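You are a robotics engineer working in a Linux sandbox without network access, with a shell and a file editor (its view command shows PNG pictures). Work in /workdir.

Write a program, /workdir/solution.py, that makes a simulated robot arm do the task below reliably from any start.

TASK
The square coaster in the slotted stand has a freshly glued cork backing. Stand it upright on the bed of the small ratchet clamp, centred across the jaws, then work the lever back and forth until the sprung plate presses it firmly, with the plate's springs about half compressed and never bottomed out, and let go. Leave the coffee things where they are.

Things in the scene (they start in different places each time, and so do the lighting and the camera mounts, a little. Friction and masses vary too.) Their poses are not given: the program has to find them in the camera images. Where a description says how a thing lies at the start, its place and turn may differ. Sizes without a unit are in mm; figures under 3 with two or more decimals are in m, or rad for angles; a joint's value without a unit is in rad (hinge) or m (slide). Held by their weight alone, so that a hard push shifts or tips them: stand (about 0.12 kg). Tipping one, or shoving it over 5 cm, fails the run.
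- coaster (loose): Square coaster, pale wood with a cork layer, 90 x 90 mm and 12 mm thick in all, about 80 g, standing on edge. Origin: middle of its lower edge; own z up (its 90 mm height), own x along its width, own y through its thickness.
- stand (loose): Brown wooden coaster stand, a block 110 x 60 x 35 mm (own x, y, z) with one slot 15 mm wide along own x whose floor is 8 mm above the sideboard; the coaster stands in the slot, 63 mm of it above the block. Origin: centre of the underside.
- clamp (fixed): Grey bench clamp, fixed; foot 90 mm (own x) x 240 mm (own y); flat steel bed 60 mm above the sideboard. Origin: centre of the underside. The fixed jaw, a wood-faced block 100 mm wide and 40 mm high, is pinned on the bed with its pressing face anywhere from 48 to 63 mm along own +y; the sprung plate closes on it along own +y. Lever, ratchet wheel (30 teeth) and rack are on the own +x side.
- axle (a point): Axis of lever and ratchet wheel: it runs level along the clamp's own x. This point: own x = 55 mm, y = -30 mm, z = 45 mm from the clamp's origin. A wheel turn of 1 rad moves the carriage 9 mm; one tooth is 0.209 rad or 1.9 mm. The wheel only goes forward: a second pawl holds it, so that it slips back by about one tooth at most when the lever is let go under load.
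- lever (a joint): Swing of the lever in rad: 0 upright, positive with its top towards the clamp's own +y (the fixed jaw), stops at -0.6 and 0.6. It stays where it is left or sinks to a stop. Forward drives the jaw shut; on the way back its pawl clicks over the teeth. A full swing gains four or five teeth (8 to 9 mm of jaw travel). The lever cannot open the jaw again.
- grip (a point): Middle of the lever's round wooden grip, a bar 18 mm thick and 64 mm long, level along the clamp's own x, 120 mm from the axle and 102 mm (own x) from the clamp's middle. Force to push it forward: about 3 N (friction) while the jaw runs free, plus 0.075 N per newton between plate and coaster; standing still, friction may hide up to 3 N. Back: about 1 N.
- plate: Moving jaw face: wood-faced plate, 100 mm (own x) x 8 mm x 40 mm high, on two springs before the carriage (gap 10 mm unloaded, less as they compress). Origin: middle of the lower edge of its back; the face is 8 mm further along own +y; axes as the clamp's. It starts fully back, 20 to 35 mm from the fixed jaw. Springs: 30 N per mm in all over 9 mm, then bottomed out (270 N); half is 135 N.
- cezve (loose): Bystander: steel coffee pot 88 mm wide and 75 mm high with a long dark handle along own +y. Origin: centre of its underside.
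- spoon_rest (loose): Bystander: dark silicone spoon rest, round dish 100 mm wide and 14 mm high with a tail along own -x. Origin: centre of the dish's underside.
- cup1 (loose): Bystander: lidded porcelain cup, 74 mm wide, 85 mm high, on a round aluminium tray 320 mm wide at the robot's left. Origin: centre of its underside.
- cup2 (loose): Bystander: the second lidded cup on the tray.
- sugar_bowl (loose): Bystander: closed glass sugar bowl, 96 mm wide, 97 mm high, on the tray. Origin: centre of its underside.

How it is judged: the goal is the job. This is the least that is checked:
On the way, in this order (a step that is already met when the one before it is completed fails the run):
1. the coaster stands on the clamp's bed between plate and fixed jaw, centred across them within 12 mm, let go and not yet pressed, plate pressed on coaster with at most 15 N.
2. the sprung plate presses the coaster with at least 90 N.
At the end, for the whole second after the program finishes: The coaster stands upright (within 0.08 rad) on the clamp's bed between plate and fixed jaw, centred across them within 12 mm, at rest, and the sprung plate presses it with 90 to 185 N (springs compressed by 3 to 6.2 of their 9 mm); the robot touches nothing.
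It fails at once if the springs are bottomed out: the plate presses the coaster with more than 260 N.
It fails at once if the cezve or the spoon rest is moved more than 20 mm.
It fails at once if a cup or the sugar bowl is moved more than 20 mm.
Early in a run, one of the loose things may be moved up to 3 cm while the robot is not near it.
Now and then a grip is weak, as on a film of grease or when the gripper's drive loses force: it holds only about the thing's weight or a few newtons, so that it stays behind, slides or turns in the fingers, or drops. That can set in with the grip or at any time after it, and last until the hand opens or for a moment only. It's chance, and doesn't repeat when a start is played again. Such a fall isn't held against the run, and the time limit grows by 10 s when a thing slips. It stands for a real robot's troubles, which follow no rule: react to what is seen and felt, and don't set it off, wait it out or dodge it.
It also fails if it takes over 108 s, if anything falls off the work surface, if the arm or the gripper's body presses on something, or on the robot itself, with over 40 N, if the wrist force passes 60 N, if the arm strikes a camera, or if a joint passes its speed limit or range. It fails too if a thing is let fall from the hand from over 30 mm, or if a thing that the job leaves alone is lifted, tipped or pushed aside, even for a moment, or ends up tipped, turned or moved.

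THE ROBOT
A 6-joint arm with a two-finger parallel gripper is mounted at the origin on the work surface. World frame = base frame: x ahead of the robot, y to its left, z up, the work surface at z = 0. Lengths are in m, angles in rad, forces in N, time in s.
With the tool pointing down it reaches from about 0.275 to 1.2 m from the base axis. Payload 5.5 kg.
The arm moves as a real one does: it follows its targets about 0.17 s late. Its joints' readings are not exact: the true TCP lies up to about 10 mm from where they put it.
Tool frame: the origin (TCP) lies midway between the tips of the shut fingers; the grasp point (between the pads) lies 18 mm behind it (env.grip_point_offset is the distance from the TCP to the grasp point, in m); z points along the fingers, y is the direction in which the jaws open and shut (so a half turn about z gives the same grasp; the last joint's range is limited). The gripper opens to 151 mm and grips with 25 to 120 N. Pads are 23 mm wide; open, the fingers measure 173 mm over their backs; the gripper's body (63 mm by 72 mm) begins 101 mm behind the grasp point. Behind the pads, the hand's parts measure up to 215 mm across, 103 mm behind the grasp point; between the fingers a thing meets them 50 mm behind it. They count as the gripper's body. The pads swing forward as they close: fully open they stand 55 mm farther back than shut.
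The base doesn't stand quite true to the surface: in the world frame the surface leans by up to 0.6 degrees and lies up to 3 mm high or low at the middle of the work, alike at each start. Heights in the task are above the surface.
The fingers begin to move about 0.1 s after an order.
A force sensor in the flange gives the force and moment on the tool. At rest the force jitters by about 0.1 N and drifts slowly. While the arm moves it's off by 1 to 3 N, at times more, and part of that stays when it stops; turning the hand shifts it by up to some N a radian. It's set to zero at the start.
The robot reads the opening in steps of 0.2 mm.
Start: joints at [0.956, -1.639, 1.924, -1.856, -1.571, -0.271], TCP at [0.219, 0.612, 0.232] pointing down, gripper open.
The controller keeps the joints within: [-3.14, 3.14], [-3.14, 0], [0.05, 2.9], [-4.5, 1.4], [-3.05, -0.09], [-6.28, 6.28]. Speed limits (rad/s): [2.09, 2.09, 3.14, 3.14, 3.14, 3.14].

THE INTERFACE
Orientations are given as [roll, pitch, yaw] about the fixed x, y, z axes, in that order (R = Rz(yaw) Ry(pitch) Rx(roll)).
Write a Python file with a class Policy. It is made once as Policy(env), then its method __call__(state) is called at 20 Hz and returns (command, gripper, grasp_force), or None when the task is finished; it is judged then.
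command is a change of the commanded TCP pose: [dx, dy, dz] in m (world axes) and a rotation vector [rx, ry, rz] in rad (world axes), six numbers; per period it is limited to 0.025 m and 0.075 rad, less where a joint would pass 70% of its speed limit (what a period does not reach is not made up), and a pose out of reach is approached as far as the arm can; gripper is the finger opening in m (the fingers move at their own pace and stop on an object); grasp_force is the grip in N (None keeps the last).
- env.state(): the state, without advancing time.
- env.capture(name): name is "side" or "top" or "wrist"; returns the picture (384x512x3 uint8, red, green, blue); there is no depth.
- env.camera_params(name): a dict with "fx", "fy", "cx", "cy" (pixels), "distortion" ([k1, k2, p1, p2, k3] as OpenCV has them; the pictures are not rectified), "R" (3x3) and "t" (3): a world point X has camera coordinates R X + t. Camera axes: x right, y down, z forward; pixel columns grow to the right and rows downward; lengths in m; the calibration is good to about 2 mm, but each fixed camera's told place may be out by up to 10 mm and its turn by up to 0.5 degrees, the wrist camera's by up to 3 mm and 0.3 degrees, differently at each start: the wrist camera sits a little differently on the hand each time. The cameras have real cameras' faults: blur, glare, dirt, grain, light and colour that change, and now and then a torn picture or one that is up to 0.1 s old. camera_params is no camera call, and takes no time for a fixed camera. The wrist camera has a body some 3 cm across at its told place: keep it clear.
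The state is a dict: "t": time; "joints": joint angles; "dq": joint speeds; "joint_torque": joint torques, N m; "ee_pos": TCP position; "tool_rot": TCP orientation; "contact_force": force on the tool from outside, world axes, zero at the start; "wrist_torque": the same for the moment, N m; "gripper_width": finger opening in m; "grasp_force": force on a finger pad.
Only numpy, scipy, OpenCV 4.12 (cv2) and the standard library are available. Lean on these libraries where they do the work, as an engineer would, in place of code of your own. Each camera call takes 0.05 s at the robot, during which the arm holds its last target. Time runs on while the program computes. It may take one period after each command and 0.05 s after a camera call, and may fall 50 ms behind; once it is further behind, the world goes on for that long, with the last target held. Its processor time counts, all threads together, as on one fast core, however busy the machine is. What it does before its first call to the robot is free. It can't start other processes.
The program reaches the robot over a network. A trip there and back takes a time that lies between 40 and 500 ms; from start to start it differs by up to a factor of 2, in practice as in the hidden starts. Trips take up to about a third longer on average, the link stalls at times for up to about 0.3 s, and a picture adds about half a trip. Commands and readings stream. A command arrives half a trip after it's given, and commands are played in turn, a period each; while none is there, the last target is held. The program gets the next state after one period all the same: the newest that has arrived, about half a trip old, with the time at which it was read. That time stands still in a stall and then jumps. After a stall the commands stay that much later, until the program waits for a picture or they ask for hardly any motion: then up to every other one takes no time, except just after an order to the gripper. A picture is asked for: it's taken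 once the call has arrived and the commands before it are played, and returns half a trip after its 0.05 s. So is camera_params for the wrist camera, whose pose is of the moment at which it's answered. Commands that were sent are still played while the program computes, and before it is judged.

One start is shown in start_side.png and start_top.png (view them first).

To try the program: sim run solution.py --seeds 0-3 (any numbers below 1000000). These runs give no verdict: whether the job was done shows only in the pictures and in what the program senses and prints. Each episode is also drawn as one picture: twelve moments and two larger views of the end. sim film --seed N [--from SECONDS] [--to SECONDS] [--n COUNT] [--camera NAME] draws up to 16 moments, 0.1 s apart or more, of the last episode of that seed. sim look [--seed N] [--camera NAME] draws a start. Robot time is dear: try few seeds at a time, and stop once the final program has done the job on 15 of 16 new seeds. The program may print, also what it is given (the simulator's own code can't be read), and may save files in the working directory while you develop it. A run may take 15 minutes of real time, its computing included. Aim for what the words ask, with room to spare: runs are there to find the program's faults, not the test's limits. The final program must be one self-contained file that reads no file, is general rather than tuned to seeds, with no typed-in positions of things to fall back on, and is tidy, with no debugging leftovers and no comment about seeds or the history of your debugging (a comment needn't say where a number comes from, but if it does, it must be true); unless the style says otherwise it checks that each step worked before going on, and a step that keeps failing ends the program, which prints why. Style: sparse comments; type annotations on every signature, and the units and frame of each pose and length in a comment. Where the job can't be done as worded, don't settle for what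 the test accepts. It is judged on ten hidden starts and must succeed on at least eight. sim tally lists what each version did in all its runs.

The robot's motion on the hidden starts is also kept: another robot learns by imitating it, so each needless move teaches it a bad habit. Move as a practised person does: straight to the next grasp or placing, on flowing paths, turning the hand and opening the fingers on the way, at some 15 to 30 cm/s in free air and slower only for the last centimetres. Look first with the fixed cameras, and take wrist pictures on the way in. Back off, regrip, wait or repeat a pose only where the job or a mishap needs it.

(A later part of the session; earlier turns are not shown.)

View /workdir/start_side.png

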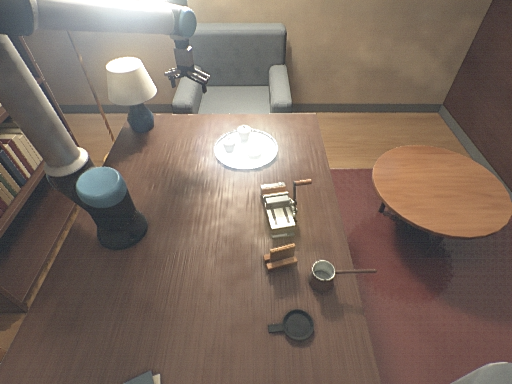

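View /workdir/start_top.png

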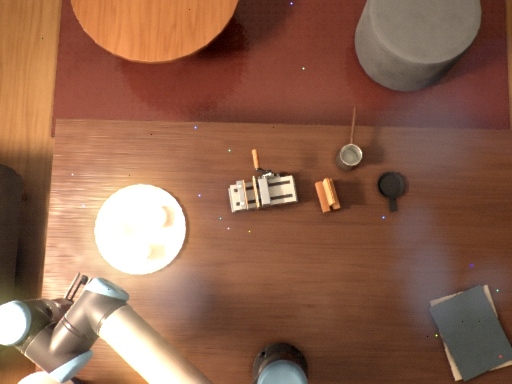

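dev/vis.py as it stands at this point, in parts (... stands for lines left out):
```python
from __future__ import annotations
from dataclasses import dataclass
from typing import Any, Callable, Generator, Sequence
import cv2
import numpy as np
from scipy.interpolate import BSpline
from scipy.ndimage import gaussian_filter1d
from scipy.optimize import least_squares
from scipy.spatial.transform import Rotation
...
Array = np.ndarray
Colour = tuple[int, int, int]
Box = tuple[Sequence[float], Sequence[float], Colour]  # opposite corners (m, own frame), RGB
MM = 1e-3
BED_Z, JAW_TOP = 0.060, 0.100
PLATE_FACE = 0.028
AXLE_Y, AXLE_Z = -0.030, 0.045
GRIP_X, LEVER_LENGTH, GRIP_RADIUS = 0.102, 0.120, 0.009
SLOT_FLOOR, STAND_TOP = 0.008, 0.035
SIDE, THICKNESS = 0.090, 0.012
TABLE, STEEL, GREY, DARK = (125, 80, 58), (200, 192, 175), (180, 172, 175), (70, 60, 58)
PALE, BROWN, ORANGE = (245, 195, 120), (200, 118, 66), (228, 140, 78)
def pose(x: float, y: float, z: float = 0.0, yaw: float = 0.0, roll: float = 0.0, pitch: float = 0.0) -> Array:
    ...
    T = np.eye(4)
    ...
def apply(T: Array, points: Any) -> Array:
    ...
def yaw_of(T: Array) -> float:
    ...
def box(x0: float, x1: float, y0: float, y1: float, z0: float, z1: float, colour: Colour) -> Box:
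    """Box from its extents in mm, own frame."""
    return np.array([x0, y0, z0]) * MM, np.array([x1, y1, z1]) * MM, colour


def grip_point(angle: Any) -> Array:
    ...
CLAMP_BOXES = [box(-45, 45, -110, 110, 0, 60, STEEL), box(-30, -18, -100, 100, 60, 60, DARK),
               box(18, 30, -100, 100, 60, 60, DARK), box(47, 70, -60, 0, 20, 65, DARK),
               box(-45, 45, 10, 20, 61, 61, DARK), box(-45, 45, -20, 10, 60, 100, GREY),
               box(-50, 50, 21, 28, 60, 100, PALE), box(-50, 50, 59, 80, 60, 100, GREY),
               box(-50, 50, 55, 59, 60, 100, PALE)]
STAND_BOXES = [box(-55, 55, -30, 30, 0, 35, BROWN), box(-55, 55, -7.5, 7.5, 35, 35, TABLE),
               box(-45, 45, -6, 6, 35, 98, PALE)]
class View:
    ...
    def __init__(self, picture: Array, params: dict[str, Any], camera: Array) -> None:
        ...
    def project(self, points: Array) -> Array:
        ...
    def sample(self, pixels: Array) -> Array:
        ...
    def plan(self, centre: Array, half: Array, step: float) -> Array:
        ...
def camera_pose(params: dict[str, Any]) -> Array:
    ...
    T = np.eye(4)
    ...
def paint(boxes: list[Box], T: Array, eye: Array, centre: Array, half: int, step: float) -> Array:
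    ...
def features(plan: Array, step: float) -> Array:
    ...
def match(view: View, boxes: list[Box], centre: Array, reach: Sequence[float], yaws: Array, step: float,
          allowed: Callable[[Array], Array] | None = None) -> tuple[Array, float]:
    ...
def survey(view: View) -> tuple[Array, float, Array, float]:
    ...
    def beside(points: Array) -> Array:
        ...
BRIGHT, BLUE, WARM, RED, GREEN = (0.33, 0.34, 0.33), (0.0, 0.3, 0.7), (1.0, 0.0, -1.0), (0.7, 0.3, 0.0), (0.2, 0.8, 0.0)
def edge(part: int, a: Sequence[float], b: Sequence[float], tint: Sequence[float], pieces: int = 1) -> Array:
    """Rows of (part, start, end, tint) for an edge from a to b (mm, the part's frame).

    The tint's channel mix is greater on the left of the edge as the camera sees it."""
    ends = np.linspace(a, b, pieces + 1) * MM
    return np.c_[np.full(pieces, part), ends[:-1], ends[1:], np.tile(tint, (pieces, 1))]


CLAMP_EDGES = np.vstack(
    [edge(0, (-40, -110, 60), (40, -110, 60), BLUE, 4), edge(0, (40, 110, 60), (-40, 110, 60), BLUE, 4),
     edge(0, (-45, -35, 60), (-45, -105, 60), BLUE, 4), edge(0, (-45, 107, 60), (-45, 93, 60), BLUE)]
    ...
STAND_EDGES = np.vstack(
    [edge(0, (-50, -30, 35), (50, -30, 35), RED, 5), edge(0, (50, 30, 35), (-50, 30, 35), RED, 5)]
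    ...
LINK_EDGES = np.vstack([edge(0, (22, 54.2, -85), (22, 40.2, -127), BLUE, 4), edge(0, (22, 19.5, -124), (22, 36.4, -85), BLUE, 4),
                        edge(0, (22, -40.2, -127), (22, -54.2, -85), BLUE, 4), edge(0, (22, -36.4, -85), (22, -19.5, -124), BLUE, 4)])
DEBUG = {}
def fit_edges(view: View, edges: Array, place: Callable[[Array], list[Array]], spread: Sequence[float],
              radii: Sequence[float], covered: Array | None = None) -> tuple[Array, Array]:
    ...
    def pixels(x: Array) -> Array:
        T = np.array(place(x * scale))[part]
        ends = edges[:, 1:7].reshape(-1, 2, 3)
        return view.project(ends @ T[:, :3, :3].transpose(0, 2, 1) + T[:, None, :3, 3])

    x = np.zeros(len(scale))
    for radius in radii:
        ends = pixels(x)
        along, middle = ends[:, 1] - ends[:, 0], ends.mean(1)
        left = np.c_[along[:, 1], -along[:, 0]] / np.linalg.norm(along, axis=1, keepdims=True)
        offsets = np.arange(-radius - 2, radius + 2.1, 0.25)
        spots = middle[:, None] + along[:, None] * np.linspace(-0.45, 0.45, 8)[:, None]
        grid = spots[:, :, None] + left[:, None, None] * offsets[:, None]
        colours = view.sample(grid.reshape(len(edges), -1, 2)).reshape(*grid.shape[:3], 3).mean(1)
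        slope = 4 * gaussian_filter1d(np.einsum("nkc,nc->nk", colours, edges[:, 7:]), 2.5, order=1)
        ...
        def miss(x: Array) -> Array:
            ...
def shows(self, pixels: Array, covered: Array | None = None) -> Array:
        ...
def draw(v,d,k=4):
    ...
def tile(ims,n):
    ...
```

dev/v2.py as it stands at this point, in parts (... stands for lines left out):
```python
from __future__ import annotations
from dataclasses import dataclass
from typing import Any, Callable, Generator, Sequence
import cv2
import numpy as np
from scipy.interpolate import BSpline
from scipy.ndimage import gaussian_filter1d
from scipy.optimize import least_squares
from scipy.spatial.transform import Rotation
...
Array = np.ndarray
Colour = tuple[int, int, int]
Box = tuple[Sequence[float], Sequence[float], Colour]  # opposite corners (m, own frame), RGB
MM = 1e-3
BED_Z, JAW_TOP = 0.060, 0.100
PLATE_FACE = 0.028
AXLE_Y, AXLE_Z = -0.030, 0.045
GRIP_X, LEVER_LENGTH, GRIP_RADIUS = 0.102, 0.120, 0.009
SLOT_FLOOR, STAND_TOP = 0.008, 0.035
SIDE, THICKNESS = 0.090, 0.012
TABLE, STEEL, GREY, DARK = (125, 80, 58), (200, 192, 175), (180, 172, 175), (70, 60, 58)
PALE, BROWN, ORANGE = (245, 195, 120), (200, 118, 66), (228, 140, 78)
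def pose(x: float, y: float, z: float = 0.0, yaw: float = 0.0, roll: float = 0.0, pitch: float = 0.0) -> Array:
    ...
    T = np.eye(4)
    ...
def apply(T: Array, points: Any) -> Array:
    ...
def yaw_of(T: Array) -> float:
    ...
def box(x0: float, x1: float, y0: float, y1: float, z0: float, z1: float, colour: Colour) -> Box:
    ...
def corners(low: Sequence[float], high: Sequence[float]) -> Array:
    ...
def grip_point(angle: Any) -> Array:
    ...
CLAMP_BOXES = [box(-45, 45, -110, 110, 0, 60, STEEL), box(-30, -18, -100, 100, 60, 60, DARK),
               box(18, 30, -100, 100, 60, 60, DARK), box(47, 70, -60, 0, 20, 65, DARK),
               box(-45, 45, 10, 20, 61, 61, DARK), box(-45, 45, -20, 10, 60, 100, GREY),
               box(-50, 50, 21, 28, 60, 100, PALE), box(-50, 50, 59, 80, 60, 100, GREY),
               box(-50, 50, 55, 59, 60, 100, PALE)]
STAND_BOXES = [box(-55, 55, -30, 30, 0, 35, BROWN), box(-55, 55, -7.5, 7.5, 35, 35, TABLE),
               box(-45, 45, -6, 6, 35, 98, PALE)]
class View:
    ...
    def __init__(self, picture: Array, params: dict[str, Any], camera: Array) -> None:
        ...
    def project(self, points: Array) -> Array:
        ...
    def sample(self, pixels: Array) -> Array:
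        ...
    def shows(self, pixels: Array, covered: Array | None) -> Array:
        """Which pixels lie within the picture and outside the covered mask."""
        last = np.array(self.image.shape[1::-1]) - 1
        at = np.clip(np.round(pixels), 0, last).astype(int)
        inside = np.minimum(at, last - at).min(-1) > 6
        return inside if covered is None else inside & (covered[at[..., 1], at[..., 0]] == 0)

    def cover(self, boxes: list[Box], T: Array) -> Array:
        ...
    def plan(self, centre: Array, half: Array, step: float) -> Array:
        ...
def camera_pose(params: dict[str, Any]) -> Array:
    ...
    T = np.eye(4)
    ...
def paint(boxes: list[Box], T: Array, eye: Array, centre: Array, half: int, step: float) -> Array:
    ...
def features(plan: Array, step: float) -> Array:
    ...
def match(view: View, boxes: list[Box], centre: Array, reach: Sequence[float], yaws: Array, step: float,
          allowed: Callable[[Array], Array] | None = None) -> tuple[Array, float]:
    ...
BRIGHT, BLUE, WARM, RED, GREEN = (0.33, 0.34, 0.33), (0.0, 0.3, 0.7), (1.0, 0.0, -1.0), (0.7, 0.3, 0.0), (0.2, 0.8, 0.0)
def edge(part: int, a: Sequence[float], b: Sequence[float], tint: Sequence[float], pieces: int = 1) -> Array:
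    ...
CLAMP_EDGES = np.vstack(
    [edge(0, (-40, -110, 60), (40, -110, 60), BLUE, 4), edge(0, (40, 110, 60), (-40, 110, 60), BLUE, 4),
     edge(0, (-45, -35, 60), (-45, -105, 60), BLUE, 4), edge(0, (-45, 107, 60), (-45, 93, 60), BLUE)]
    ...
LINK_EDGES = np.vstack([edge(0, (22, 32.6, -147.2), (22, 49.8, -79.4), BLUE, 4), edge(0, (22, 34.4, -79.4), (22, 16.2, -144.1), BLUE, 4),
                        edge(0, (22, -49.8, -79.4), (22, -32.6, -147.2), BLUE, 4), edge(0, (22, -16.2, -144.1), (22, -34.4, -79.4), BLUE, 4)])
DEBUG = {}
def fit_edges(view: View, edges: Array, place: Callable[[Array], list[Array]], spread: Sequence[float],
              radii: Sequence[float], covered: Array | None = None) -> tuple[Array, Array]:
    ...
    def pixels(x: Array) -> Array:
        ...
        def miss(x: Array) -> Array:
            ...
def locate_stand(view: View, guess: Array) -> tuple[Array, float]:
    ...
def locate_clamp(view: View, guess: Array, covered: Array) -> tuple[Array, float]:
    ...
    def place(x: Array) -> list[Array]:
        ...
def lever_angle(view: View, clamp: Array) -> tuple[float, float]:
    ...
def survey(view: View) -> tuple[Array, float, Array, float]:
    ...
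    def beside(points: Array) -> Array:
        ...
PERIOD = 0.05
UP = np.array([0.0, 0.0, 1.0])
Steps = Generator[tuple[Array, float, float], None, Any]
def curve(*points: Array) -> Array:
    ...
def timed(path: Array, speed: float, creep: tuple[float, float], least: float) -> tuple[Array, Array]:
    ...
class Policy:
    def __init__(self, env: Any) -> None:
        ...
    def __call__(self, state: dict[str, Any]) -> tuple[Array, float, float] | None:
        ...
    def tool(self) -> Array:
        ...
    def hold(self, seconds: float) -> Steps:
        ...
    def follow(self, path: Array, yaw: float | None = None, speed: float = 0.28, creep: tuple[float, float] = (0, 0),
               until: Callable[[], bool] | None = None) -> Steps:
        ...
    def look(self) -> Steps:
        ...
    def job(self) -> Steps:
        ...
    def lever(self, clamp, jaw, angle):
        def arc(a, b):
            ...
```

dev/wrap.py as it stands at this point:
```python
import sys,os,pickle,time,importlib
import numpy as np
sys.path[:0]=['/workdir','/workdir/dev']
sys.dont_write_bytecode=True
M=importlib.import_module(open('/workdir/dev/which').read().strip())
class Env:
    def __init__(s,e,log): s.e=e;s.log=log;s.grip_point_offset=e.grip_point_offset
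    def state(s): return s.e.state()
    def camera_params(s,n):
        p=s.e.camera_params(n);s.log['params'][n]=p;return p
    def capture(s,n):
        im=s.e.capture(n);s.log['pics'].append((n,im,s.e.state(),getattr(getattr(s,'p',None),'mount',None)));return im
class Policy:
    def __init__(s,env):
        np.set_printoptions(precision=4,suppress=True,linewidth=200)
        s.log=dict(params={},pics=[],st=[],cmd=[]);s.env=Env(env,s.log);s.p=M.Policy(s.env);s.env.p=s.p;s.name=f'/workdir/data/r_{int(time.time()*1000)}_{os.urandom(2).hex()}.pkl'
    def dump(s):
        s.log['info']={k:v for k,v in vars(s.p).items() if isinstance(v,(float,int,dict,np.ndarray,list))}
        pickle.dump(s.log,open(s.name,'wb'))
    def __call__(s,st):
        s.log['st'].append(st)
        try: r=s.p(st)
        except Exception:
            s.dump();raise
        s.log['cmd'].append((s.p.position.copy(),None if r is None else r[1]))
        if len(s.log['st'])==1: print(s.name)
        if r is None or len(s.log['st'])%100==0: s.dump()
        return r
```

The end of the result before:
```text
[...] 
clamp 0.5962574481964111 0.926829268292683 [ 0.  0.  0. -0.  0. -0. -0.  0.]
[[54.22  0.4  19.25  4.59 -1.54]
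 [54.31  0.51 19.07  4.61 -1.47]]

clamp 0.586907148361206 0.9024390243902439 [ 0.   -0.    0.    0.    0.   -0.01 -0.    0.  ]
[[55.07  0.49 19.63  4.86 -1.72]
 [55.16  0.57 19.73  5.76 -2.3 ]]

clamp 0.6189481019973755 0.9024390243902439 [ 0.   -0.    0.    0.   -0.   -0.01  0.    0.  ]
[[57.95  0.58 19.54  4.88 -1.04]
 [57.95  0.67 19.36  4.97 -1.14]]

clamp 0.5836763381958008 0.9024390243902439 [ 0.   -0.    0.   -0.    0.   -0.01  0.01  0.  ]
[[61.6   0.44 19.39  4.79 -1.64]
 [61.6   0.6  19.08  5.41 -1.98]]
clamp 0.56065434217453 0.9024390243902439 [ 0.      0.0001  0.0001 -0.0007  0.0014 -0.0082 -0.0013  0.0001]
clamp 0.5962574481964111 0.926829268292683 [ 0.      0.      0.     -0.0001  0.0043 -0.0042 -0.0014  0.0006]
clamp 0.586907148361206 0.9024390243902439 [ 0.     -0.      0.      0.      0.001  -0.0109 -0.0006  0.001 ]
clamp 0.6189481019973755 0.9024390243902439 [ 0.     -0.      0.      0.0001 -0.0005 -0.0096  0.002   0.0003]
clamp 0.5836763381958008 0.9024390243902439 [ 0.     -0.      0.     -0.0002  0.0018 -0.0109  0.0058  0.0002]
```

```bash
cd /workdir; cat > solution.py <<'E'
"""Stands the coaster in the ratchet clamp and works the lever until the springs are half compressed.

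Lengths are in m and angles in rad unless noted. A pose is a 4x4 transform, in the world frame unless noted.
"""
from __future__ import annotations

from typing import Any, Callable, Generator, Sequence

import cv2
import numpy as np
from scipy.interpolate import BSpline
from scipy.ndimage import gaussian_filter1d
from scipy.optimize import least_squares
from scipy.spatial.transform import Rotation

cv2.setNumThreads(1)

Array = np.ndarray
Colour = tuple[int, int, int]
Box = tuple[Array, Array, Colour]  # opposite corners (m, own frame) and RGB
Order = tuple[Array, float, float]
Steps = Generator[Order, None, Any]

MM = 1e-3
PERIOD = 0.05  # s
UP = np.array([0.0, 0.0, 1.0])

# Clamp, m in its own frame.
BED_Z, PLATE_FACE, MIDDLE_JAW = 0.060, 0.028, 0.0555
AXLE_Y, AXLE_Z, GRIP_X, LEVER_LENGTH = -0.030, 0.045, 0.102, 0.120
# Ratchet. Lever angles (rad) are those of the hand that guides the grip.
TOOTH, FEED, STROKE_TEETH = np.pi / 15, 0.009, 4  # rad; m of jaw per rad; teeth per full stroke
FIRST_SEAT = -0.42  # the rearmost angle at which the lever takes up a seated wheel
BACK, FORWARD, FORWARD_LOADED, EASED = -0.53, 0.525, 0.56, 0.34
SPRING_RATE, HALF_FORCE = 30e3, 135.0  # N/m; N
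FIRM = (103.0, 170.0)  # N on the coaster; somewhat more than one tooth apart
RAMP = 19.6  # N at the grip per rad of wheel once the plate presses
# Coaster and stand, m in their own frames.
SIDE, THICKNESS, SLOT_FLOOR = 0.090, 0.012, 0.008
# Hand, m.
HOLD_HEIGHT = 0.056  # TCP above the held coaster's lower edge
AJAR, CAGE = 0.040, 0.021  # openings: to pass over a thing; loosely around the lever's grip
FINGER_LINK = 0.080  # radius on which the pads swing

TABLE, STEEL, GREY, DARK = (125, 80, 58), (200, 192, 175), (180, 172, 175), (70, 60, 58)
PALE, BROWN = (245, 195, 120), (200, 118, 66)
# Mixes of the red, green and blue channels.
BRIGHT, BLUE, WARM = (0.33, 0.34, 0.33), (0.0, 0.3, 0.7), (1.0, 0.0, -1.0)
RED, YELLOW = (0.7, 0.3, 0.0), (0.4, 0.6, 0.0)


class Failure(Exception):
    """A step that keeps failing."""


# ---------------------------------------------------------------- geometry

def pose(x: float, y: float = 0.0, z: float = 0.0, yaw: float = 0.0, roll: float = 0.0, pitch: float = 0.0) -> Array:
    """Pose from a place (m) and angles (rad) in the parent frame."""
    T = np.eye(4)
    T[:3, :3] = Rotation.from_euler("xyz", [roll, pitch, yaw]).as_matrix()
    T[:3, 3] = x, y, z
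    return T


def apply(T: Array, points: Any) -> Array:
    """Points (m) from T's own frame into its parent frame."""
    return np.asarray(points, float) @ T[:3, :3].T + T[:3, 3]


def within(T: Array, points: Any) -> Array:
    """Points (m) from T's parent frame into its own frame."""
    return (np.asarray(points, float) - T[:3, 3]) @ T[:3, :3]


def yaw_of(T: Array) -> float:
    return float(np.arctan2(T[1, 0], T[0, 0]))


def box(x0: float, x1: float, y0: float, y1: float, z0: float, z1: float, colour: Colour = DARK) -> Box:
    """Box from its extents in mm, own frame."""
    return np.array([x0, y0, z0]) * MM, np.array([x1, y1, z1]) * MM, colour


def corners(solid: Box) -> Array:
    """A box's corners (m, own frame), those of its top in the odd rows."""
    return np.stack(np.meshgrid(*zip(*solid[:2]), indexing="ij"), -1).reshape(8, 3)


def distance(solid: Box, points: Array) -> Array:
    """Distances (m) of points (m, own frame) from a box."""
    return np.linalg.norm(points - np.clip(points, *solid[:2]), axis=-1)


def edge(a: Sequence[float], b: Sequence[float], tint: Sequence[float], pieces: int = 1, part: int = 0) -> Array:
    """Rows of (part, start, end, tint) for an edge from a to b (mm, the part's frame).

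    The tint is stronger to the left of the edge as the camera sees it.
    """
    ends = np.linspace(a, b, pieces + 1) * MM
    return np.c_[np.full(pieces, part), ends[:-1], ends[1:], np.tile(tint, (pieces, 1))]


def grip_point(angle: Any) -> Array:
    """Middle of the lever's grip (m, clamp frame) at one or more lever angles (rad)."""
    angle = np.asarray(angle, float)
    return np.stack([np.full_like(angle, GRIP_X), AXLE_Y + LEVER_LENGTH * np.sin(angle),
                     AXLE_Z + LEVER_LENGTH * np.cos(angle)], -1)


# Boxes are listed in the order in which they are painted.
CLAMP = [box(-45, 45, -110, 110, 0, 60, STEEL), box(-30, -18, -100, 100, 60, 60), box(18, 30, -100, 100, 60, 60),
         box(47, 70, -60, 0, 20, 65), box(-45, 45, 10, 20, 61, 61), box(-45, 45, -20, 10, 60, 100, GREY),
         box(-50, 50, 21, 28, 60, 100, PALE), box(-50, 50, 59, 80, 60, 100, GREY), box(-50, 50, 55, 59, 60, 100, PALE)]
CLAMP_BODY, LEVER_SWEEP = box(-50, 75, -120, 120, 0, 105), box(60, 135, -110, 50, 0, 177)
STAND = [box(-55, 55, -30, 30, 0, 35, BROWN), box(-55, 55, -7.5, 7.5, 35, 35, TABLE), box(-45, 45, -6, 6, 35, 98, PALE)]
LOADED_HAND = [box(-25, 25, -45, 45, -150, 0), box(-50, 50, -8, 8, -35, 60)]  # tool frame

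# The bed's outline and its two dark stripes; part 1 is the fixed jaw, with the back of its wooden face.
CLAMP_EDGES = np.vstack(
    [edge((-40, -110, 60), (40, -110, 60), BLUE, 4), edge((40, 110, 60), (-40, 110, 60), BLUE, 4),
     edge((-45, -35, 60), (-45, -105, 60), BLUE, 4), edge((-45, 107, 60), (-45, 93, 60), BLUE)]
    + [edge((x - 6, -97, 60), (x - 6, -35, 60), BRIGHT, 3) for x in (-24, 24)]
    + [edge((x + 6, -35, 60), (x + 6, -97, 60), BRIGHT, 3) for x in (-24, 24)]
    + [edge((x + 4, -100, 60), (x - 4, -100, 60), BRIGHT) for x in (-24, 24)]
    + [edge((x - 4, 100, 60), (x + 4, 100, 60), BRIGHT) for x in (-24, 24)]
    + [edge((45, 3.7, 100), (-45, 3.7, 100), WARM, 6, part=1)])
# The fingers' pale outer links at the opening AJAR, tool frame.
LINK_EDGES = np.vstack(
    [edge((22, 32.6, -147.2), (22, 49.8, -79.4), BLUE, 4), edge((22, 34.4, -79.4), (22, 16.2, -144.1), BLUE, 4),
     edge((22, -49.8, -79.4), (22, -32.6, -147.2), BLUE, 4), edge((22, -16.2, -144.1), (22, -34.4, -79.4), BLUE, 4)])


# ---------------------------------------------------------------- vision

def camera_pose(params: dict[str, Any]) -> Array:
    """Pose of the camera's frame (m, world)."""
    T = np.eye(4)
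    T[:3, :3], T[:3, 3] = params["R"], params["t"]
    return np.linalg.inv(T)


class View:
    """An undistorted picture and the pose (m, world) of the camera that took it."""

    def __init__(self, picture: Array, lens: dict[str, Any], camera: Array) -> None:
        self.K = np.array([[lens["fx"], 0, lens["cx"]], [0, lens["fy"], lens["cy"]], [0, 0, 1.0]])
        self.image = cv2.undistort(picture, self.K, np.asarray(lens["distortion"], float)).astype(np.float32)
        self.camera = camera

    @property
    def eye(self) -> Array:
        """Place of the camera (m, world)."""
        return self.camera[:3, 3]

    def project(self, points: Array) -> Array:
        """Pixels of points (m, world)."""
        rays = within(self.camera, points) @ self.K.T
        return rays[..., :2] / rays[..., 2:]

    def sample(self, pixels: Array) -> Array:
        """Colours at an array of pixels."""
        maps = pixels.reshape(len(pixels), -1, 2).astype(np.float32)
        colours = cv2.remap(self.image, maps, None, cv2.INTER_LINEAR, borderMode=cv2.BORDER_REPLICATE)
        return colours.reshape(*pixels.shape[:-1], 3)

    def cover(self, boxes: list[Box], T: Array) -> Array:
        """Mask of the pixels hidden by boxes at the pose T (m, world)."""
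        mask = np.zeros(self.image.shape[:2], np.uint8)
        for solid in boxes:
            cv2.fillConvexPoly(mask, cv2.convexHull(self.project(apply(T, corners(solid))).astype(np.int32)), 1)
        return mask

    def shows(self, pixels: Array, covered: Array | None) -> Array:
        """Which pixels lie within the picture and outside the covered mask."""
        last = np.array(self.image.shape[1::-1]) - 1
        at = np.clip(np.round(pixels), 0, last).astype(int)
        inside = np.minimum(at, last - at).min(-1) > 6
        return inside if covered is None else inside & (covered[at[..., 1], at[..., 0]] == 0)

    def plan(self, centre: Array, half: Array, step: float) -> Array:
        """The picture laid on the level plane through centre (m, world), in cells of step (m), half to each side."""
        cells = np.c_[[step, 0, 0], [0, step, 0], centre - np.r_[half * step, 0] - self.eye]
        blur = max(0.5, 0.4 * step * self.K[0, 0] / (self.eye[2] - centre[2]))
        return cv2.warpPerspective(cv2.GaussianBlur(self.image, (0, 0), blur), self.K @ self.camera[:3, :3].T @ cells,
                                   tuple(int(n) for n in 2 * half + 1), flags=cv2.INTER_LINEAR | cv2.WARP_INVERSE_MAP,
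                                   borderMode=cv2.BORDER_REPLICATE)


def paint(boxes: list[Box], T: Array, eye: Array, centre: Array, half: int, step: float) -> Array:
    """Boxes at the pose T as View.plan would show them from eye (all m, world)."""
    size = 2 * half + 1
    canvas = np.full((2 * size, 2 * size, 3), TABLE, np.uint8)
    for solid in boxes:
        rays = apply(T, corners(solid)) - eye
        flat = eye + rays * (centre[2] - eye[2]) / rays[:, 2:]
        cells = np.round(16 * (2 * ((flat - centre)[:, :2] / step + half) + 0.5)).astype(np.int32)
        for points, light in ((cells, 0.7), (cells[1::2], 1.0)):
            cv2.fillConvexPoly(canvas, cv2.convexHull(points.copy()), [light * c for c in solid[2]], shift=4)
    return cv2.resize(canvas, (size, size), interpolation=cv2.INTER_AREA).astype(np.float32)


def detail(plan: Array, step: float) -> Array:
    """Local contrast of brightness and of warmth, which outlasts glare, in a plan with cells of step (m)."""
    both = cv2.transform(plan, np.array([BRIGHT, 0.7 * np.array(WARM)]))
    return both - cv2.GaussianBlur(both, (0, 0), 0.02 / step)


def match(view: View, boxes: list[Box], guess: Array, reach: Sequence[float], turns: Array, step: float,
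          allowed: Callable[[Array], Array] | None = None) -> tuple[Array, float]:
    """Best level pose (m, world) of the boxes, and its correlation.

    Tries the guess shifted within reach (m, world x and y) by step (m) and turned by each of turns (rad).
    """
    centre = guess[:3, 3]
    extent = np.abs(np.vstack([corners(solid) for solid in boxes]))
    level = centre + UP * extent[:, 2].max() / 2
    half = int((np.hypot(*extent[:, :2].T).max() + 0.012) / step)
    span = np.ceil(np.array(reach) / step).astype(int)
    plan = detail(view.plan(level, span + half, step), step)
    places = centre + step * np.stack(np.meshgrid(*(np.arange(-n, n + 1) for n in span), 0), -1)[:, :, 0]
    mask = True if allowed is None else allowed(places)
    best = (guess, -1.0)
    for yaw in yaw_of(guess) + turns:
        model = detail(paint(boxes, pose(*centre, yaw), view.eye, level, half, step), step)
        _, score, _, (column, row) = cv2.minMaxLoc(cv2.matchTemplate(plan, model, cv2.TM_CCOEFF_NORMED) * mask)
        if score > best[1]:
            best = (pose(*places[row, column], yaw), score)
    return best


def search(view: View, boxes: list[Box], turn: float,
           allowed: Callable[[Array], Array] | None = None) -> tuple[Array, float]:
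    """Like match, over all of the surface before the robot, in coarse turns (rad) and then finely."""
    rough, _ = match(view, boxes, pose(0.55), (0.30, 0.55), np.arange(-np.pi / 2, np.pi / 2, turn), 0.005, allowed)
    return match(view, boxes, rough, (0.02, 0.02), np.linspace(-turn, turn, 9), 0.0025)


def fit_edges(view: View, edges: Array, place: Callable[[Array], list[Array]], spread: Sequence[float],
              radii: Sequence[float], covered: Array | None = None) -> tuple[Array, Array]:
    """Fits parameters, each zero give or take its spread, so that the edges lie on the picture's.

    place turns the parameters into each part's pose (m, world); radii (pixels) are those of the searches.
    Returns the parameters and which edges agree with them.
    """
    scale, part = np.array(spread), edges[:, 0].astype(int)

    def pixels(x: Array) -> Array:
        T = np.array(place(x * scale))[part]
        return view.project(edges[:, 1:7].reshape(-1, 2, 3) @ T[:, :3, :3].transpose(0, 2, 1) + T[:, None, :3, 3])

    def miss(x: Array) -> Array:
        return ((pixels(x).mean(1) - middle) * left).sum(1) - shift

    x = np.zeros(len(scale))
    for radius in radii:
        ends = pixels(x)
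        along, middle = ends[:, 1] - ends[:, 0], ends.mean(1)
        left = np.c_[along[:, 1], -along[:, 0]] / np.linalg.norm(along, axis=1, keepdims=True)
        offsets = np.arange(-radius - 2, radius + 2.1, 0.25)
        spots = middle[:, None] + along[:, None] * np.linspace(-0.45, 0.45, 8)[:, None]
        colours = view.sample(spots[:, :, None] + left[:, None, None] * offsets[:, None]).mean(1)
        slope = 4 * gaussian_filter1d(np.einsum("nkc,nc->nk", colours, edges[:, 7:]), 2.5, order=1)
        peak = slope[:, 8:-8].argmax(1) + 8
        before, top, after = (slope[np.arange(len(edges)), peak + k] for k in (-1, 0, 1))
        shift = offsets[peak] + 0.125 * np.clip((after - before) / np.maximum(2 * top - before - after, 1e-6), -1, 1)
        usable = (top > 2) & (top >= before) & (top >= after) & view.shows(ends, covered).all(1)
        weight = usable * np.clip(top / 10, 0, 1)
        x = least_squares(lambda x: np.r_[weight * miss(x), 0.3 * x], x, loss="soft_l1" if radius > 2 else "cauchy",
                          f_scale=0.5, max_nfev=8).x
    return x * scale, usable & (np.abs(miss(x)) < 1.0)


def survey(view: View) -> tuple[Array, Array] | None:
    """Rough poses (m, world) of the clamp and the stand from the top camera."""
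    clamp, clamp_score = search(view, CLAMP, 0.12)
    stand, stand_score = search(view, STAND, 0.2, lambda places: distance(CLAMP_BODY, within(clamp, places)) > 0.015)
    print('DBG survey', clamp_score, stand_score)
    return (clamp, stand) if clamp_score > 0.4 and stand_score > 0.45 else None


def locate_stand(view: View, guess: Array) -> Array | None:
    """Pose (m, world) of the stand from the wrist camera."""
    rough, score = match(view, STAND, guess, (0.065, 0.065), np.linspace(-0.3, 0.3, 11), 0.002)
    x, y, _ = within(rough, view.eye) / MM
    # A side's outline is its lower edge where the camera sees that side, else its upper edge.
    near, left, right = (1 if seen else 34 for seen in (x > 55, y > 30, y < -30))
    edges = np.vstack([edge((-50, -30, right), (50, -30, right), RED, 5), edge((50, 30, left), (-50, 30, left), RED, 5)]
                      + [edge((55, mid - 8, near), (55, mid + 8, near), RED, 2) for mid in (-19, 19)]
                      + [edge((-55, mid + 8, 34), (-55, mid - 8, 34), RED, 2) for mid in (-19, 19)])
    shift, agree = fit_edges(view, edges, lambda x: [rough @ pose(*x)], [0.005, 0.005, 0.008, 0.05], [5, 3, 1.5],
                             view.cover([box(-50, 50, -8, 8, 35, 100)], rough))
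    print('DBG stand', score, agree.mean(), shift)
    return rough @ pose(*shift) if score > 0.4 and agree.mean() > 0.45 else None


def locate_clamp(view: View, guess: Array, covered: Array) -> tuple[Array, float] | None:
    """Pose (m, world) of the clamp and its fixed jaw's face (m, own y) from the wrist camera."""
    rough, score = match(view, CLAMP, guess, (0.045, 0.045), np.linspace(-0.09, 0.09, 7), 0.002)

    def place(x: Array) -> list[Array]:
        clamp = rough @ pose(*x[:6])
        return [clamp, clamp @ pose(0, MIDDLE_JAW + x[6])]

    x, agree = fit_edges(view, CLAMP_EDGES, place, [0.005, 0.005, 0.008, 0.03, 0.008, 0.008, 0.008],
                         [9, 4, 2, 1.5], covered)
    print('DBG clamp', score, agree.mean(), x)
    sound = agree.mean() > 0.65 and agree[CLAMP_EDGES[:, 0] == 1].mean() >= 0.5 and abs(x[6]) < 0.009
    return (place(x)[0], MIDDLE_JAW + x[6]) if sound else None


def lever_angle(view: View, clamp: Array) -> float | None:
    """Angle (rad) at which the lever's wooden grip is seen on a clamp with that pose (m, world)."""
    angles = np.arange(-0.63, 0.631, 0.005)
    middle = apply(clamp, grip_point(angles))
    across = np.cross(middle - view.eye, clamp[:3, 0])
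    across /= np.linalg.norm(across, axis=1, keepdims=True)
    offsets = np.array([-13, -11, -7, -4, 0, 4, 7, 11, 13]) * MM
    points = (middle[:, None, None] + across[:, None, None] * offsets[:, None]
              + clamp[:3, 0] * np.linspace(-0.026, 0.020, 12)[:, None, None])
    orange = view.sample(view.project(points)) @ [1.0, 0.0, -0.6]
    contrast = np.median(orange[..., 2:7].mean(-1) - orange[..., [0, 1, 7, 8]].mean(-1), axis=1)
    best = gaussian_filter1d(contrast, 2).argmax()
    print('DBG lever', angles[best], contrast[best])
    return float(angles[best]) if contrast[best] > 10 else None


def coaster_shift(view: View, coaster: Array, reach: float) -> Array | None:
    """How far (m, own x and y) the far end of a standing coaster's top is seen from where its pose puts it.

    Looks within reach (m) along own x.
    """
    cell = 0.5 * MM
    xs, ys = np.arange(-reach - 0.008, reach + 0.008, cell), np.arange(-0.026, 0.0261, cell)
    top = np.stack(np.meshgrid(xs - SIDE / 2, ys, SIDE - MM, indexing="ij"), -1)[:, :, 0]
    yellow = view.sample(view.project(apply(coaster, top))) @ YELLOW
    strip, flank = cv2.blur(yellow, (19, 1)), cv2.blur(yellow, (5, 1))
    step = gaussian_filter1d(strip, 2, axis=0, order=1) * 5
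    ridge = np.roll(cv2.blur(strip - (np.roll(flank, 18, 1) + np.roll(flank, -18, 1)) / 2, (1, 9)), -8, 0)
    score = np.minimum(step, 2 * ridge)[16:-16, 22:-22]
    row, column = np.unravel_index(score.argmax(), score.shape)
    print('DBG corner', xs[row + 16], ys[column + 22], score.max())
    return np.array([xs[row + 16], ys[column + 22]]) if score.max() > 15 else None


# ---------------------------------------------------------------- paths

def curve(*points: Array) -> Array:
    """Smooth path from the first point to the last that rounds off those between (m, world)."""
    degree = min(2, len(points) - 1)
    knots = np.r_[np.zeros(degree), np.linspace(0, 1, len(points) - degree + 1), np.ones(degree)]
    return BSpline(knots, np.array(points), degree)(np.linspace(0, 1, 200))


def timed(path: Array, speed: float, ending: Sequence[tuple[float, float]], least: float) -> tuple[Array, Array]:
    """Points (m, world) of a path a period apart, from rest to rest, and the share of the path done at each.

    speed is in m/s; ending holds (last m, m/s) slow-downs; the path takes at least least seconds.
    """
    accel = 0.8  # m/s^2
    length = np.r_[0, np.cumsum(np.linalg.norm(np.diff(path, axis=0), axis=1))]
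    s = np.linspace(0, max(length[-1], 1e-6), 300)
    even = np.stack([np.interp(s, length, axis) for axis in path.T], 1)
    heading = gaussian_filter1d(np.gradient(even, s, axis=0), 2, axis=0)
    bend = np.linalg.norm(np.gradient(heading, s, axis=0), axis=1)
    cap = np.minimum(speed, np.sqrt(accel / np.maximum(bend, 1e-6)))
    for last, slow in ending:
        cap = np.where(s > s[-1] - last, np.minimum(cap, slow), cap)
    cap[[0, -1]] = 0
    v = np.sqrt((cap ** 2 + 2 * accel * np.abs(s[:, None] - s)).min(1))
    t = np.r_[0, np.cumsum(2 * np.diff(s) / (v[1:] + v[:-1]))]
    at = np.interp(np.linspace(0, t[-1], int(np.ceil(max(t[-1], least) / PERIOD)) + 1), t, s)[1:]
    return np.stack([np.interp(at, s, axis) for axis in even.T], 1), at / s[-1]


# ---------------------------------------------------------------- ratchet

class Ratchet:
    """Counts the wheel's teeth and, from the force on the grip, refines where the plate meets the coaster."""

    def __init__(self, jaw: float) -> None:
        """jaw is the fixed jaw's face as seen (m, clamp's y)."""
        self.seen = (jaw - PLATE_FACE - THICKNESS) / FEED  # wheel angle at contact, rad
        self.teeth = 0
        self.leads: list[float] = []  # wheel angle less lever angle in each forward stroke, rad
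        self.samples: list[tuple[float, float, float]] = []  # lever angle, wheel angle, push (N)
        self.stroke, self.returning, self.turned_at, self.furthest = -1, True, 0.0, np.inf

    def begin(self, skipped: int) -> None:
        """Notes a forward stroke that starts skipped teeth short of the rearmost one."""
        self.leads.append((self.teeth - skipped) * TOOTH - FIRST_SEAT)

    def feel(self, angle: float, push: float) -> None:
        """Takes a reading of the lever's angle (rad) and the push (N); readings lag the commands by a varying time."""
        if self.returning:
            self.furthest = min(self.furthest, angle)
            if angle > self.furthest + 0.04 and self.stroke + 1 < len(self.leads):
                self.stroke, self.returning, self.turned_at = self.stroke + 1, False, self.furthest
        elif angle < self.furthest - 0.04:
            self.returning, self.furthest = True, angle
        elif angle > self.furthest + 0.002:
            self.furthest = angle
            if angle > self.turned_at + 0.25:
                self.samples.append((angle, angle + self.leads[self.stroke], push))

    def contact(self) -> float:
        """Wheel angle (rad) at which the springs begin to give, from what was seen and felt."""
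        if len(self.samples) < 12:
            return self.seen
        lever, wheel, push = np.array(self.samples).T
        # Friction and the pawls' ripple depend on the lever's angle alone.
        phase = 2 * np.pi * lever / TOOTH
        idle = np.c_[np.ones_like(lever), lever, np.cos(phase), np.sin(phase), np.cos(2 * phase), np.sin(2 * phase)]
        options = self.seen + np.arange(-0.6, 0.6, 0.005)
        rest = push[:, None] - RAMP * np.maximum(wheel[:, None] - options, 0)
        rest -= idle @ np.linalg.lstsq(idle, rest, rcond=None)[0]
        cost = (rest ** 2).sum(0) / 2.0 ** 2 + np.log1p(((options - self.seen) / 0.04) ** 2)
        return float(options[cost.argmin()])

    def force(self, teeth: int) -> float:
        """Force (N) on the coaster with the wheel held at that tooth."""
        return SPRING_RATE * FEED * (teeth * TOOTH - self.contact())

    def wanted(self) -> int:
        """The tooth that comes nearest to half compression."""
        return round((self.contact() + HALF_FORCE / (SPRING_RATE * FEED)) / TOOTH)


# ---------------------------------------------------------------- the job

class Policy:
    def __init__(self, env: Any) -> None:
        self.env = env
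        self.state: dict[str, Any] = env.state()
        self.position = np.array(self.state["ee_pos"], float)  # commanded TCP, m, world
        self.angles = np.array([self.state["tool_rot"][2], 0.0])  # commanded yaw and tilt from straight down, rad
        self.opening, self.squeeze = float(self.state["gripper_width"]), 25.0  # m; N
        self.lens: dict[str, Any] = {}
        self.mount = np.eye(4)  # wrist camera, m, tool frame
        self.calibrated = False
        self.clamp, self.stand = np.eye(4), np.eye(4)  # m, world
        self.jaw, self.lever = MIDDLE_JAW, 0.0  # m, clamp's y; rad
        self.round_trip = 0.0  # s
        self.steps = self.job()

    def __call__(self, state: dict[str, Any]) -> Order | None:
        self.state = state
        try:
            return next(self.steps, None)
        except Failure as failure:
            print(f"Giving up: {failure}.")
            return None

    def tool(self) -> Array:
        """The TCP's pose as last read (m, world)."""
        roll, pitch, yaw = self.state["tool_rot"]
        return pose(*self.state["ee_pos"], yaw, roll, pitch)

    def order(self, position: Array, angles: Array) -> Order:
        """The order that takes the commanded TCP to a position (m, world) and a yaw and tilt (rad)."""
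        old, new = (Rotation.from_euler("xyz", [np.pi, tilt, yaw]) for yaw, tilt in (self.angles, angles))
        command = np.r_[position - self.position, (new * old.inv()).as_rotvec()]
        self.position, self.angles = position, angles
        return command, self.opening, self.squeeze

    def hold(self, seconds: float, until: Callable[[], bool] = lambda: False) -> Steps:
        """Keeps still; returns whether until ended it."""
        for _ in range(round(seconds / PERIOD)):
            if until():
                return True
            yield self.order(self.position, self.angles)
        return False

    def follow(self, path: Array, yaw: float | None = None, tilt: float = 0.0, speed: float = 0.28,
               ending: Sequence[tuple[float, float]] = (), until: Callable[[], bool] = lambda: False) -> Steps:
        """Moves the TCP along a path (m, world), turning on the way; returns whether until cut it short."""
        start = self.angles
        turn = np.array([start[0] if yaw is None else yaw, tilt]) - start
        points, shares = timed(path, speed, ending, 2.0 * np.linalg.norm(turn))
        for point, share in zip(points, shares):
            if until():
                yield from self.brake()
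                return True
            self.stride = point - self.position
            yield self.order(point, start + turn * np.sin(np.pi / 2 * min(1.0, share / 0.9)) ** 2)
        return False

    def brake(self) -> Steps:
        """Runs the last stride out instead of stopping dead."""
        while np.linalg.norm(self.stride) > 0.004:
            self.stride = self.stride * (1 - 0.004 / np.linalg.norm(self.stride))
            yield self.order(self.position + self.stride, self.angles)
        self.stride = np.zeros(3)

    def arrived(self) -> bool:
        return bool(np.linalg.norm(self.state["ee_pos"] - self.position) < 0.001)

    def holding(self) -> bool:
        return self.state["gripper_width"] > THICKNESS / 2

    def pushed(self, limit: float) -> Callable[[], bool]:
        """A test for an upward force that has grown by limit (N) from now."""
        start = self.state["contact_force"][2]
        return lambda: self.state["contact_force"][2] - start > limit

    def look(self, settle: float = 0.25) -> Steps:
        """Takes a wrist picture once the arm has had settle seconds to come to rest; returns the View."""
        yield from self.hold(settle)
        picture = self.env.capture("wrist")
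        self.state = self.env.state()
        return View(picture, self.lens, self.tool() @ self.mount)

    def look_from_top(self) -> View:
        params = self.env.camera_params("top")
        return View(self.env.capture("top"), params, camera_pose(params))

    def calibrate(self, view: View) -> None:
        """Corrects the wrist camera's sideways place by where it sees the fingers."""
        tool = self.tool()
        shift, agree = fit_edges(view, LINK_EDGES, lambda x: [tool @ pose(*x)], [0.003] * 3, [12, 4, 2])
        print('DBG links', shift, agree.mean())
        if agree.mean() >= 0.5:
            self.mount, self.calibrated = pose(0, -shift[1]) @ self.mount, True
            view.camera = tool @ self.mount

    def job(self) -> Steps:
        self.get_bearings()
        for _ in range(4):
            coaster = yield from self.find_in_stand()
            if coaster is None:
                raise Failure("the coaster is not in its stand")
            if (yield from self.grasp(coaster)) and (yield from self.carry()) and (yield from self.set_in_clamp()):
                break
            print("The coaster slipped from the fingers.")
        else:
            raise Failure("the coaster keeps slipping")
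        yield from self.reach_for_lever()
        force = yield from self.tighten()
        self.opening = AJAR
        yield from self.hold(0.1)
        yield from self.follow(curve(self.position, self.position + 0.08 * UP), speed=0.2)
        yield from self.hold(0.2)
        print(f"Done: the plate presses the coaster with about {force:.0f} N.")

    def get_bearings(self) -> None:
        start = self.env.state()["t"]
        self.lens = self.env.camera_params("wrist")
        self.mount = np.linalg.inv(self.tool()) @ camera_pose(self.lens)
        self.round_trip = self.env.state()["t"] - start
        print('DBG trip', self.round_trip)
        for _ in range(4):
            found = survey(self.look_from_top())
            if found is not None:
                self.clamp, self.stand = found
                return
        raise Failure("the top camera does not show the clamp and the stand")

    def find_in_stand(self) -> Steps:
        """Goes over the stand; returns the pose (m, world) of the coaster in it, if it is there."""
        self.opening = AJAR
        for _ in range(3):
            over = apply(self.stand, [-0.03, 0, 0.2])
            if np.linalg.norm(over - self.position) > 0.015:
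                via = np.r_[(0.6 * self.position + 0.4 * over)[:2], max(self.position[2], over[2]) + 0.02]
                yield from self.follow(curve(self.position, via, over), yaw_of(self.stand))
            view = yield from self.look()
            if not self.calibrated:
                self.calibrate(view)
            stand = locate_stand(view, self.stand)
            if stand is not None:
                self.stand = stand
                shift = coaster_shift(view, stand @ pose(0, 0, SLOT_FLOOR), 0.02)
                if shift is not None:
                    return stand @ pose(shift[0], 0, SLOT_FLOOR)
        return None

    def grasp(self, coaster: Array) -> Steps:
        """Takes a standing coaster with that pose (m, world) by its upper edge; returns whether it is held."""
        spot = apply(coaster, [0, 0, HOLD_HEIGHT])
        yield from self.follow(curve(self.position, spot + 0.09 * UP, spot + 0.04 * UP, spot), yaw_of(coaster),
                               speed=0.22, ending=[(0.015, 0.08)])
        return (yield from self.pinch())

    def pinch(self) -> Steps:
        """Closes the fingers on the coaster, again if the grip feels weak; returns whether it is held."""
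        for _ in range(3):
            self.opening = 0.0
            firm = yield from self.hold(1.5, lambda: self.state["grasp_force"] > 0.7 * self.squeeze)
            if firm or not self.holding():
                break
            print("The grip is weak: gripping again.")
            self.opening = AJAR
            yield from self.hold(0.4)
        return self.holding()

    def carry(self) -> Steps:
        """Lifts the coaster to above the clamp; returns whether it is still held."""
        over = apply(self.clamp, [-0.01, -0.015, 0])
        over[2] = self.stand[2, 3] + 0.245
        corner = np.r_[self.position[:2], over[2]]
        # The nearer the clamp, the sooner the coaster has to be up.
        foot = within(self.clamp, self.position - HOLD_HEIGHT * UP)
        room = min(distance(CLAMP_BODY, foot), distance(LEVER_SWEEP, foot)) - 0.04
        share = np.clip(room / np.linalg.norm(over - corner), 0.1, 0.9)
        path = curve(self.position, self.position + 0.02 * UP, self.position + 0.06 * UP, corner,
                     corner + share * (over - corner), over)
        yield from self.follow(path, yaw_of(self.clamp), until=lambda: not self.holding())
        return self.holding()

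    def set_in_clamp(self) -> Steps:
        """Stands the held coaster between the jaws and lets go; returns whether it stands there."""
        held = pose(0, 0, HOLD_HEIGHT, 0, np.pi)  # the coaster, m, tool frame
        for _ in range(4):
            view = yield from self.look()
            if not self.holding():
                return False
            found = locate_clamp(view, self.clamp, view.cover(LOADED_HAND, self.tool()))
            lever = None if found is None else lever_angle(view, found[0])
            shift = coaster_shift(view, self.tool() @ held, 0.028)
            if lever is not None and shift is not None:
                break
        else:
            raise Failure("the wrist camera does not show the clamp's jaws, its lever and the held coaster")
        (self.clamp, self.jaw), self.lever = found, lever
        # A coaster that has slid down in the fingers shows its far corner nearer.
        eye = within(held, self.mount[:3, 3])
        slid = shift[0] * (eye[2] - SIDE) / (eye[0] + SIDE / 2) if abs(shift[0]) > 0.003 else 0.0
        gap = min(0.004, (self.jaw - PLATE_FACE - THICKNESS) / 2)
        standing = self.clamp @ pose(0, self.jaw - gap - THICKNESS / 2, BED_Z)
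        spot = apply(standing, [0, 0, HOLD_HEIGHT + slid])
        self.spot = spot
        path = curve(self.position, spot + 0.10 * UP, spot + 0.05 * UP, spot + 0.0015 * UP)
        yield from self.follow(path, yaw_of(self.clamp), speed=0.18, ending=[(0.05, 0.10), (0.008, 0.04)],
                               until=self.pushed(15))
        yield from self.touch_down(0.004)
        for _ in range(3):
            self.opening = AJAR
            view = yield from self.look(0.35)
            shift = coaster_shift(view, standing, 0.028)
            if shift is not None and abs(shift[0]) < 0.007:
                return True
        return False

    def touch_down(self, depth: float) -> Steps:
        """Creeps down by at most depth (m) until the load rests."""
        speed = 0.0013 / (self.round_trip + 0.2)
        yield from self.follow(curve(self.position, self.position - depth * UP), tilt=self.angles[1], speed=speed,
                               until=self.pushed(4))

    def on_grip(self, angle: Any) -> Array:
        """TCP (m, world) with the pads beside the lever's grip at one or more lever angles (rad)."""
        return apply(self.clamp, grip_point(angle)) - self.env.grip_point_offset * UP

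    def reach_for_lever(self) -> Steps:
        spot, high = self.on_grip(self.lever), self.clamp[2, 3] + 0.20
        path = curve(self.position, self.position + 0.04 * UP, np.r_[self.position[:2], high], np.r_[spot[:2], high],
                     spot + 0.03 * UP, spot)
        if (yield from self.follow(path, speed=0.22, ending=[(0.025, 0.10)], until=self.pushed(25))):
            raise Failure("the hand struck something on its way to the lever")
        self.opening = CAGE

    def tighten(self) -> Steps:
        """Works the lever up to the tooth nearest half compression; returns the force (N) on the coaster."""
        ratchet = Ratchet(self.jaw)
        zero = np.array(self.state["contact_force"])

        def lever_at(tcp: Array) -> tuple[float, float]:
            _, y, z = within(self.clamp, tcp + self.env.grip_point_offset * UP) - [0, AXLE_Y, AXLE_Z]
            return float(np.arctan2(y, z)), float(np.hypot(y, z))

        def swing(to: float, until: Callable[[], bool] = lambda: False, **pace: Any) -> Steps:
            path = self.on_grip(np.linspace(lever_at(self.position)[0], to, 60))
            for order in self.follow(path, until=until, **pace):
                feel()
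                yield order

        def feel() -> bool:
            angle, radius = lever_at(self.state["ee_pos"])
            force = (self.state["contact_force"] - zero) @ self.clamp[:3, :3]
            if abs(radius - LEVER_LENGTH) < 0.004:
                # One pad pushes, and the gripper reports the mean of both.
                ratchet.feel(angle, 2 * self.state["grasp_force"] * np.cos(angle) + force[2] * np.sin(angle))
            if abs(force[1]) > 42:
                raise Failure("the lever is jammed")
            return self.arrived()

        # The odd teeth come first, so that the springs' whole ramp is felt in the last, full stroke.
        goal = ratchet.wanted()
        while goal - ratchet.teeth > STROKE_TEETH:
            count = (goal - ratchet.teeth - 1) % STROKE_TEETH + 1
            skipped = int(np.clip((lever_at(self.position)[0] - BACK + 0.04) // TOOTH, 0, STROKE_TEETH - count))
            if lever_at(self.position)[0] > BACK + skipped * TOOTH + 0.02:
                yield from swing(BACK + skipped * TOOTH, speed=0.2)
            ratchet.begin(skipped)
            yield from swing(FORWARD - (STROKE_TEETH - skipped - count) * TOOTH, speed=0.16)
            ratchet.teeth += count

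        for _ in range(3):
            count = int(np.clip(goal - ratchet.teeth, 1, STROKE_TEETH))
            yield from swing(BACK + (STROKE_TEETH - count) * TOOTH, speed=0.2)
            ratchet.begin(STROKE_TEETH - count)
            ratchet.teeth += count

            def short_by() -> int:
                return round((FORWARD_LOADED - lever_at(self.position)[0]) / TOOTH)

            def enough() -> bool:
                past = lever_at(self.position)[0] - (FORWARD_LOADED - short_by() * TOOTH)
                return short_by() > 0 and -0.02 < past < 0.04 and ratchet.force(ratchet.teeth - short_by() + 1) > FIRM[1]

            yield from swing(FORWARD_LOADED, enough, speed=0.12, ending=[(0.085, 0.055)])
            spared = short_by()
            ratchet.teeth -= spared
            yield from swing(EASED - spared * TOOTH, speed=0.07)
            yield from self.hold(2.0, lambda: feel() and ratchet.returning)
            print('DBG', ratchet.teeth, goal, 'seen', ratchet.seen * 9 + 40, 'felt', ratchet.contact() * 9 + 40, self.state["grasp_force"], (self.state["contact_force"] - zero) @ self.clamp[:3, :3])
            if (zero - self.state["contact_force"]) @ self.clamp[:3, 1] > 4 and self.state["grasp_force"] > 1.5:
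                ratchet.teeth -= 1  # the springs still bear on the lever: the last tooth did not catch
            force = ratchet.force(ratchet.teeth)
            if force >= FIRM[0]:
                return force
            goal = ratchet.wanted()
        raise Failure(f"the plate presses with only about {force:.0f} N")
E
sed -i 's/        self.round_trip = 0.0  # s/        self.stride = np.zeros(3)  # last commanded step, m, world\n&/' solution.py
python3 - <<'E'
s=open('/workdir/dev/wrap.py').read()
s=s.replace("        try: r=s.p(st)\n","""        try:
            r=None if s.extra else s.p(st)
            if r is None:
                s.p.state=st
                if s.extra is None: s.extra=s.after(); print('job ended',st['t']); s.log['end']=st['t']
                r=next(s.extra,None)
""").replace("        s.log=dict","        s.extra=None\n        s.log=dict")
s+='''    def after(s):
        p=s.p
        if p.position[2]<.2: return
        yield from p.follow(M.curve(p.position,M.apply(p.clamp,[-.03,p.jaw-.04,.21])))
        yield from p.look()
'''
open('/workdir/dev/wrap.py','w').write(s)
E
cat > dev/t6.py <<'E'
import sys,glob,pickle;sys.path[:0]=['dev','.']
from solution import *
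np.set_printoptions(precision=4,suppress=True,linewidth=200)
def V(L,i):
    n,im,st,m=L['pics'][i];T=pose(*st['ee_pos'],st['tool_rot'][2],*st['tool_rot'][:2]);return View(im,L['params']['wrist'],T@m),T
for f in sorted(glob.glob('data/r_*')):
    L=pickle.load(open(f,'rb'));print(f)
    p=L['params']['top'];c,s=survey(View(L['pics'][0][1],p,camera_pose(p)))
    v,T=V(L,1);s=locate_stand(v,s);coaster_shift(v,s@pose(0,0,.008),.02)
    v,T=V(L,2);c,j=locate_clamp(v,c,v.cover(LOADED_HAND,T));coaster_shift(v,T@pose(0,0,.056,0,np.pi),.028);lever_angle(v,c)
E
python3 dev/t6.py
```

```text
data/r_1799219113714.pkl
DBG survey 0.7033422589302063 0.8015817999839783
DBG stand 0.7492924928665161 0.9444444444444444 [ 0.0003  0.0008  0.0054 -0.0396]
DBG corner -0.0029999999999999784 0.002000000000000026 81.83153767448655
DBG clamp 0.5394467115402222 0.9714285714285714 [ 0.0015  0.0026  0.009  -0.0086  0.0013 -0.0078 -0.001 ]
DBG corner -0.002999999999999975 2.42861286636753e-17 67.10824490718005
DBG lever -0.09999999999999953 47.888632812500006
data/r_1799219305175.pkl
DBG survey 0.6745055913925171 0.7435615658760071
DBG stand 0.6584348082542419 0.9444444444444444 [-0.0004 -0.0002  0.0022 -0.0371]
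DBG corner 0.007500000000000031 0.0005000000000000247 86.82794071003059
DBG clamp 0.6013697385787964 0.9142857142857143 [ 0.0012 -0.0005  0.006  -0.0149  0.006  -0.0041 -0.001 ]
DBG corner 0.008500000000000035 2.42861286636753e-17 63.63883122162821
DBG lever -0.3149999999999997 63.13861328125
data/r_1799219305306.pkl
DBG survey 0.6571425795555115 0.7572184205055237
DBG stand 0.6703090071678162 0.9444444444444444 [-0.0022 -0.0001  0.0055 -0.0347]
DBG corner 0.0035000000000000274 0.0005000000000000247 71.41345672809881
DBG clamp 0.5821719765663147 0.9142857142857143 [ 0.0018 -0.002   0.0087  0.003   0.0044 -0.009  -0.0001]
DBG corner 0.004000000000000031 0.0005000000000000247 68.44234199567259
DBG lever -0.3149999999999997 44.272138671875005
data/r_1799219330272.pkl
DBG survey 0.7581887245178223 0.763349711894989
DBG stand 0.6359158158302307 0.8333333333333334 [-0.0012 -0.0001  0.0012  0.0116]
DBG corner 0.00600000000000003 2.42861286636753e-17 70.09643507322316
DBG clamp 0.5930153131484985 0.9142857142857143 [ 0.0019 -0.0021  0.0103  0.012   0.0019 -0.0077  0.0024]
DBG corner 0.0065000000000000335 0.0005000000000000247 65.3464313254015
DBG lever -0.11999999999999955 87.30388671875
data/r_1799219330561.pkl
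DBG survey 0.6575880646705627 0.7701699137687683
DBG stand 0.6948157548904419 0.7777777777777778 [-0.004  -0.0005 -0.0004 -0.0206]
DBG corner 0.0025000000000000265 0.0010000000000000252 82.18527651399452
DBG clamp 0.5624691247940063 0.9142857142857143 [ 0.0031 -0.0023  0.0093 -0.0037  0.0028 -0.0102  0.0062]
DBG corner -0.0004999999999999727 0.0005000000000000247 61.61847198065857
DBG lever 0.3750000000000008 34.5500048828125
```

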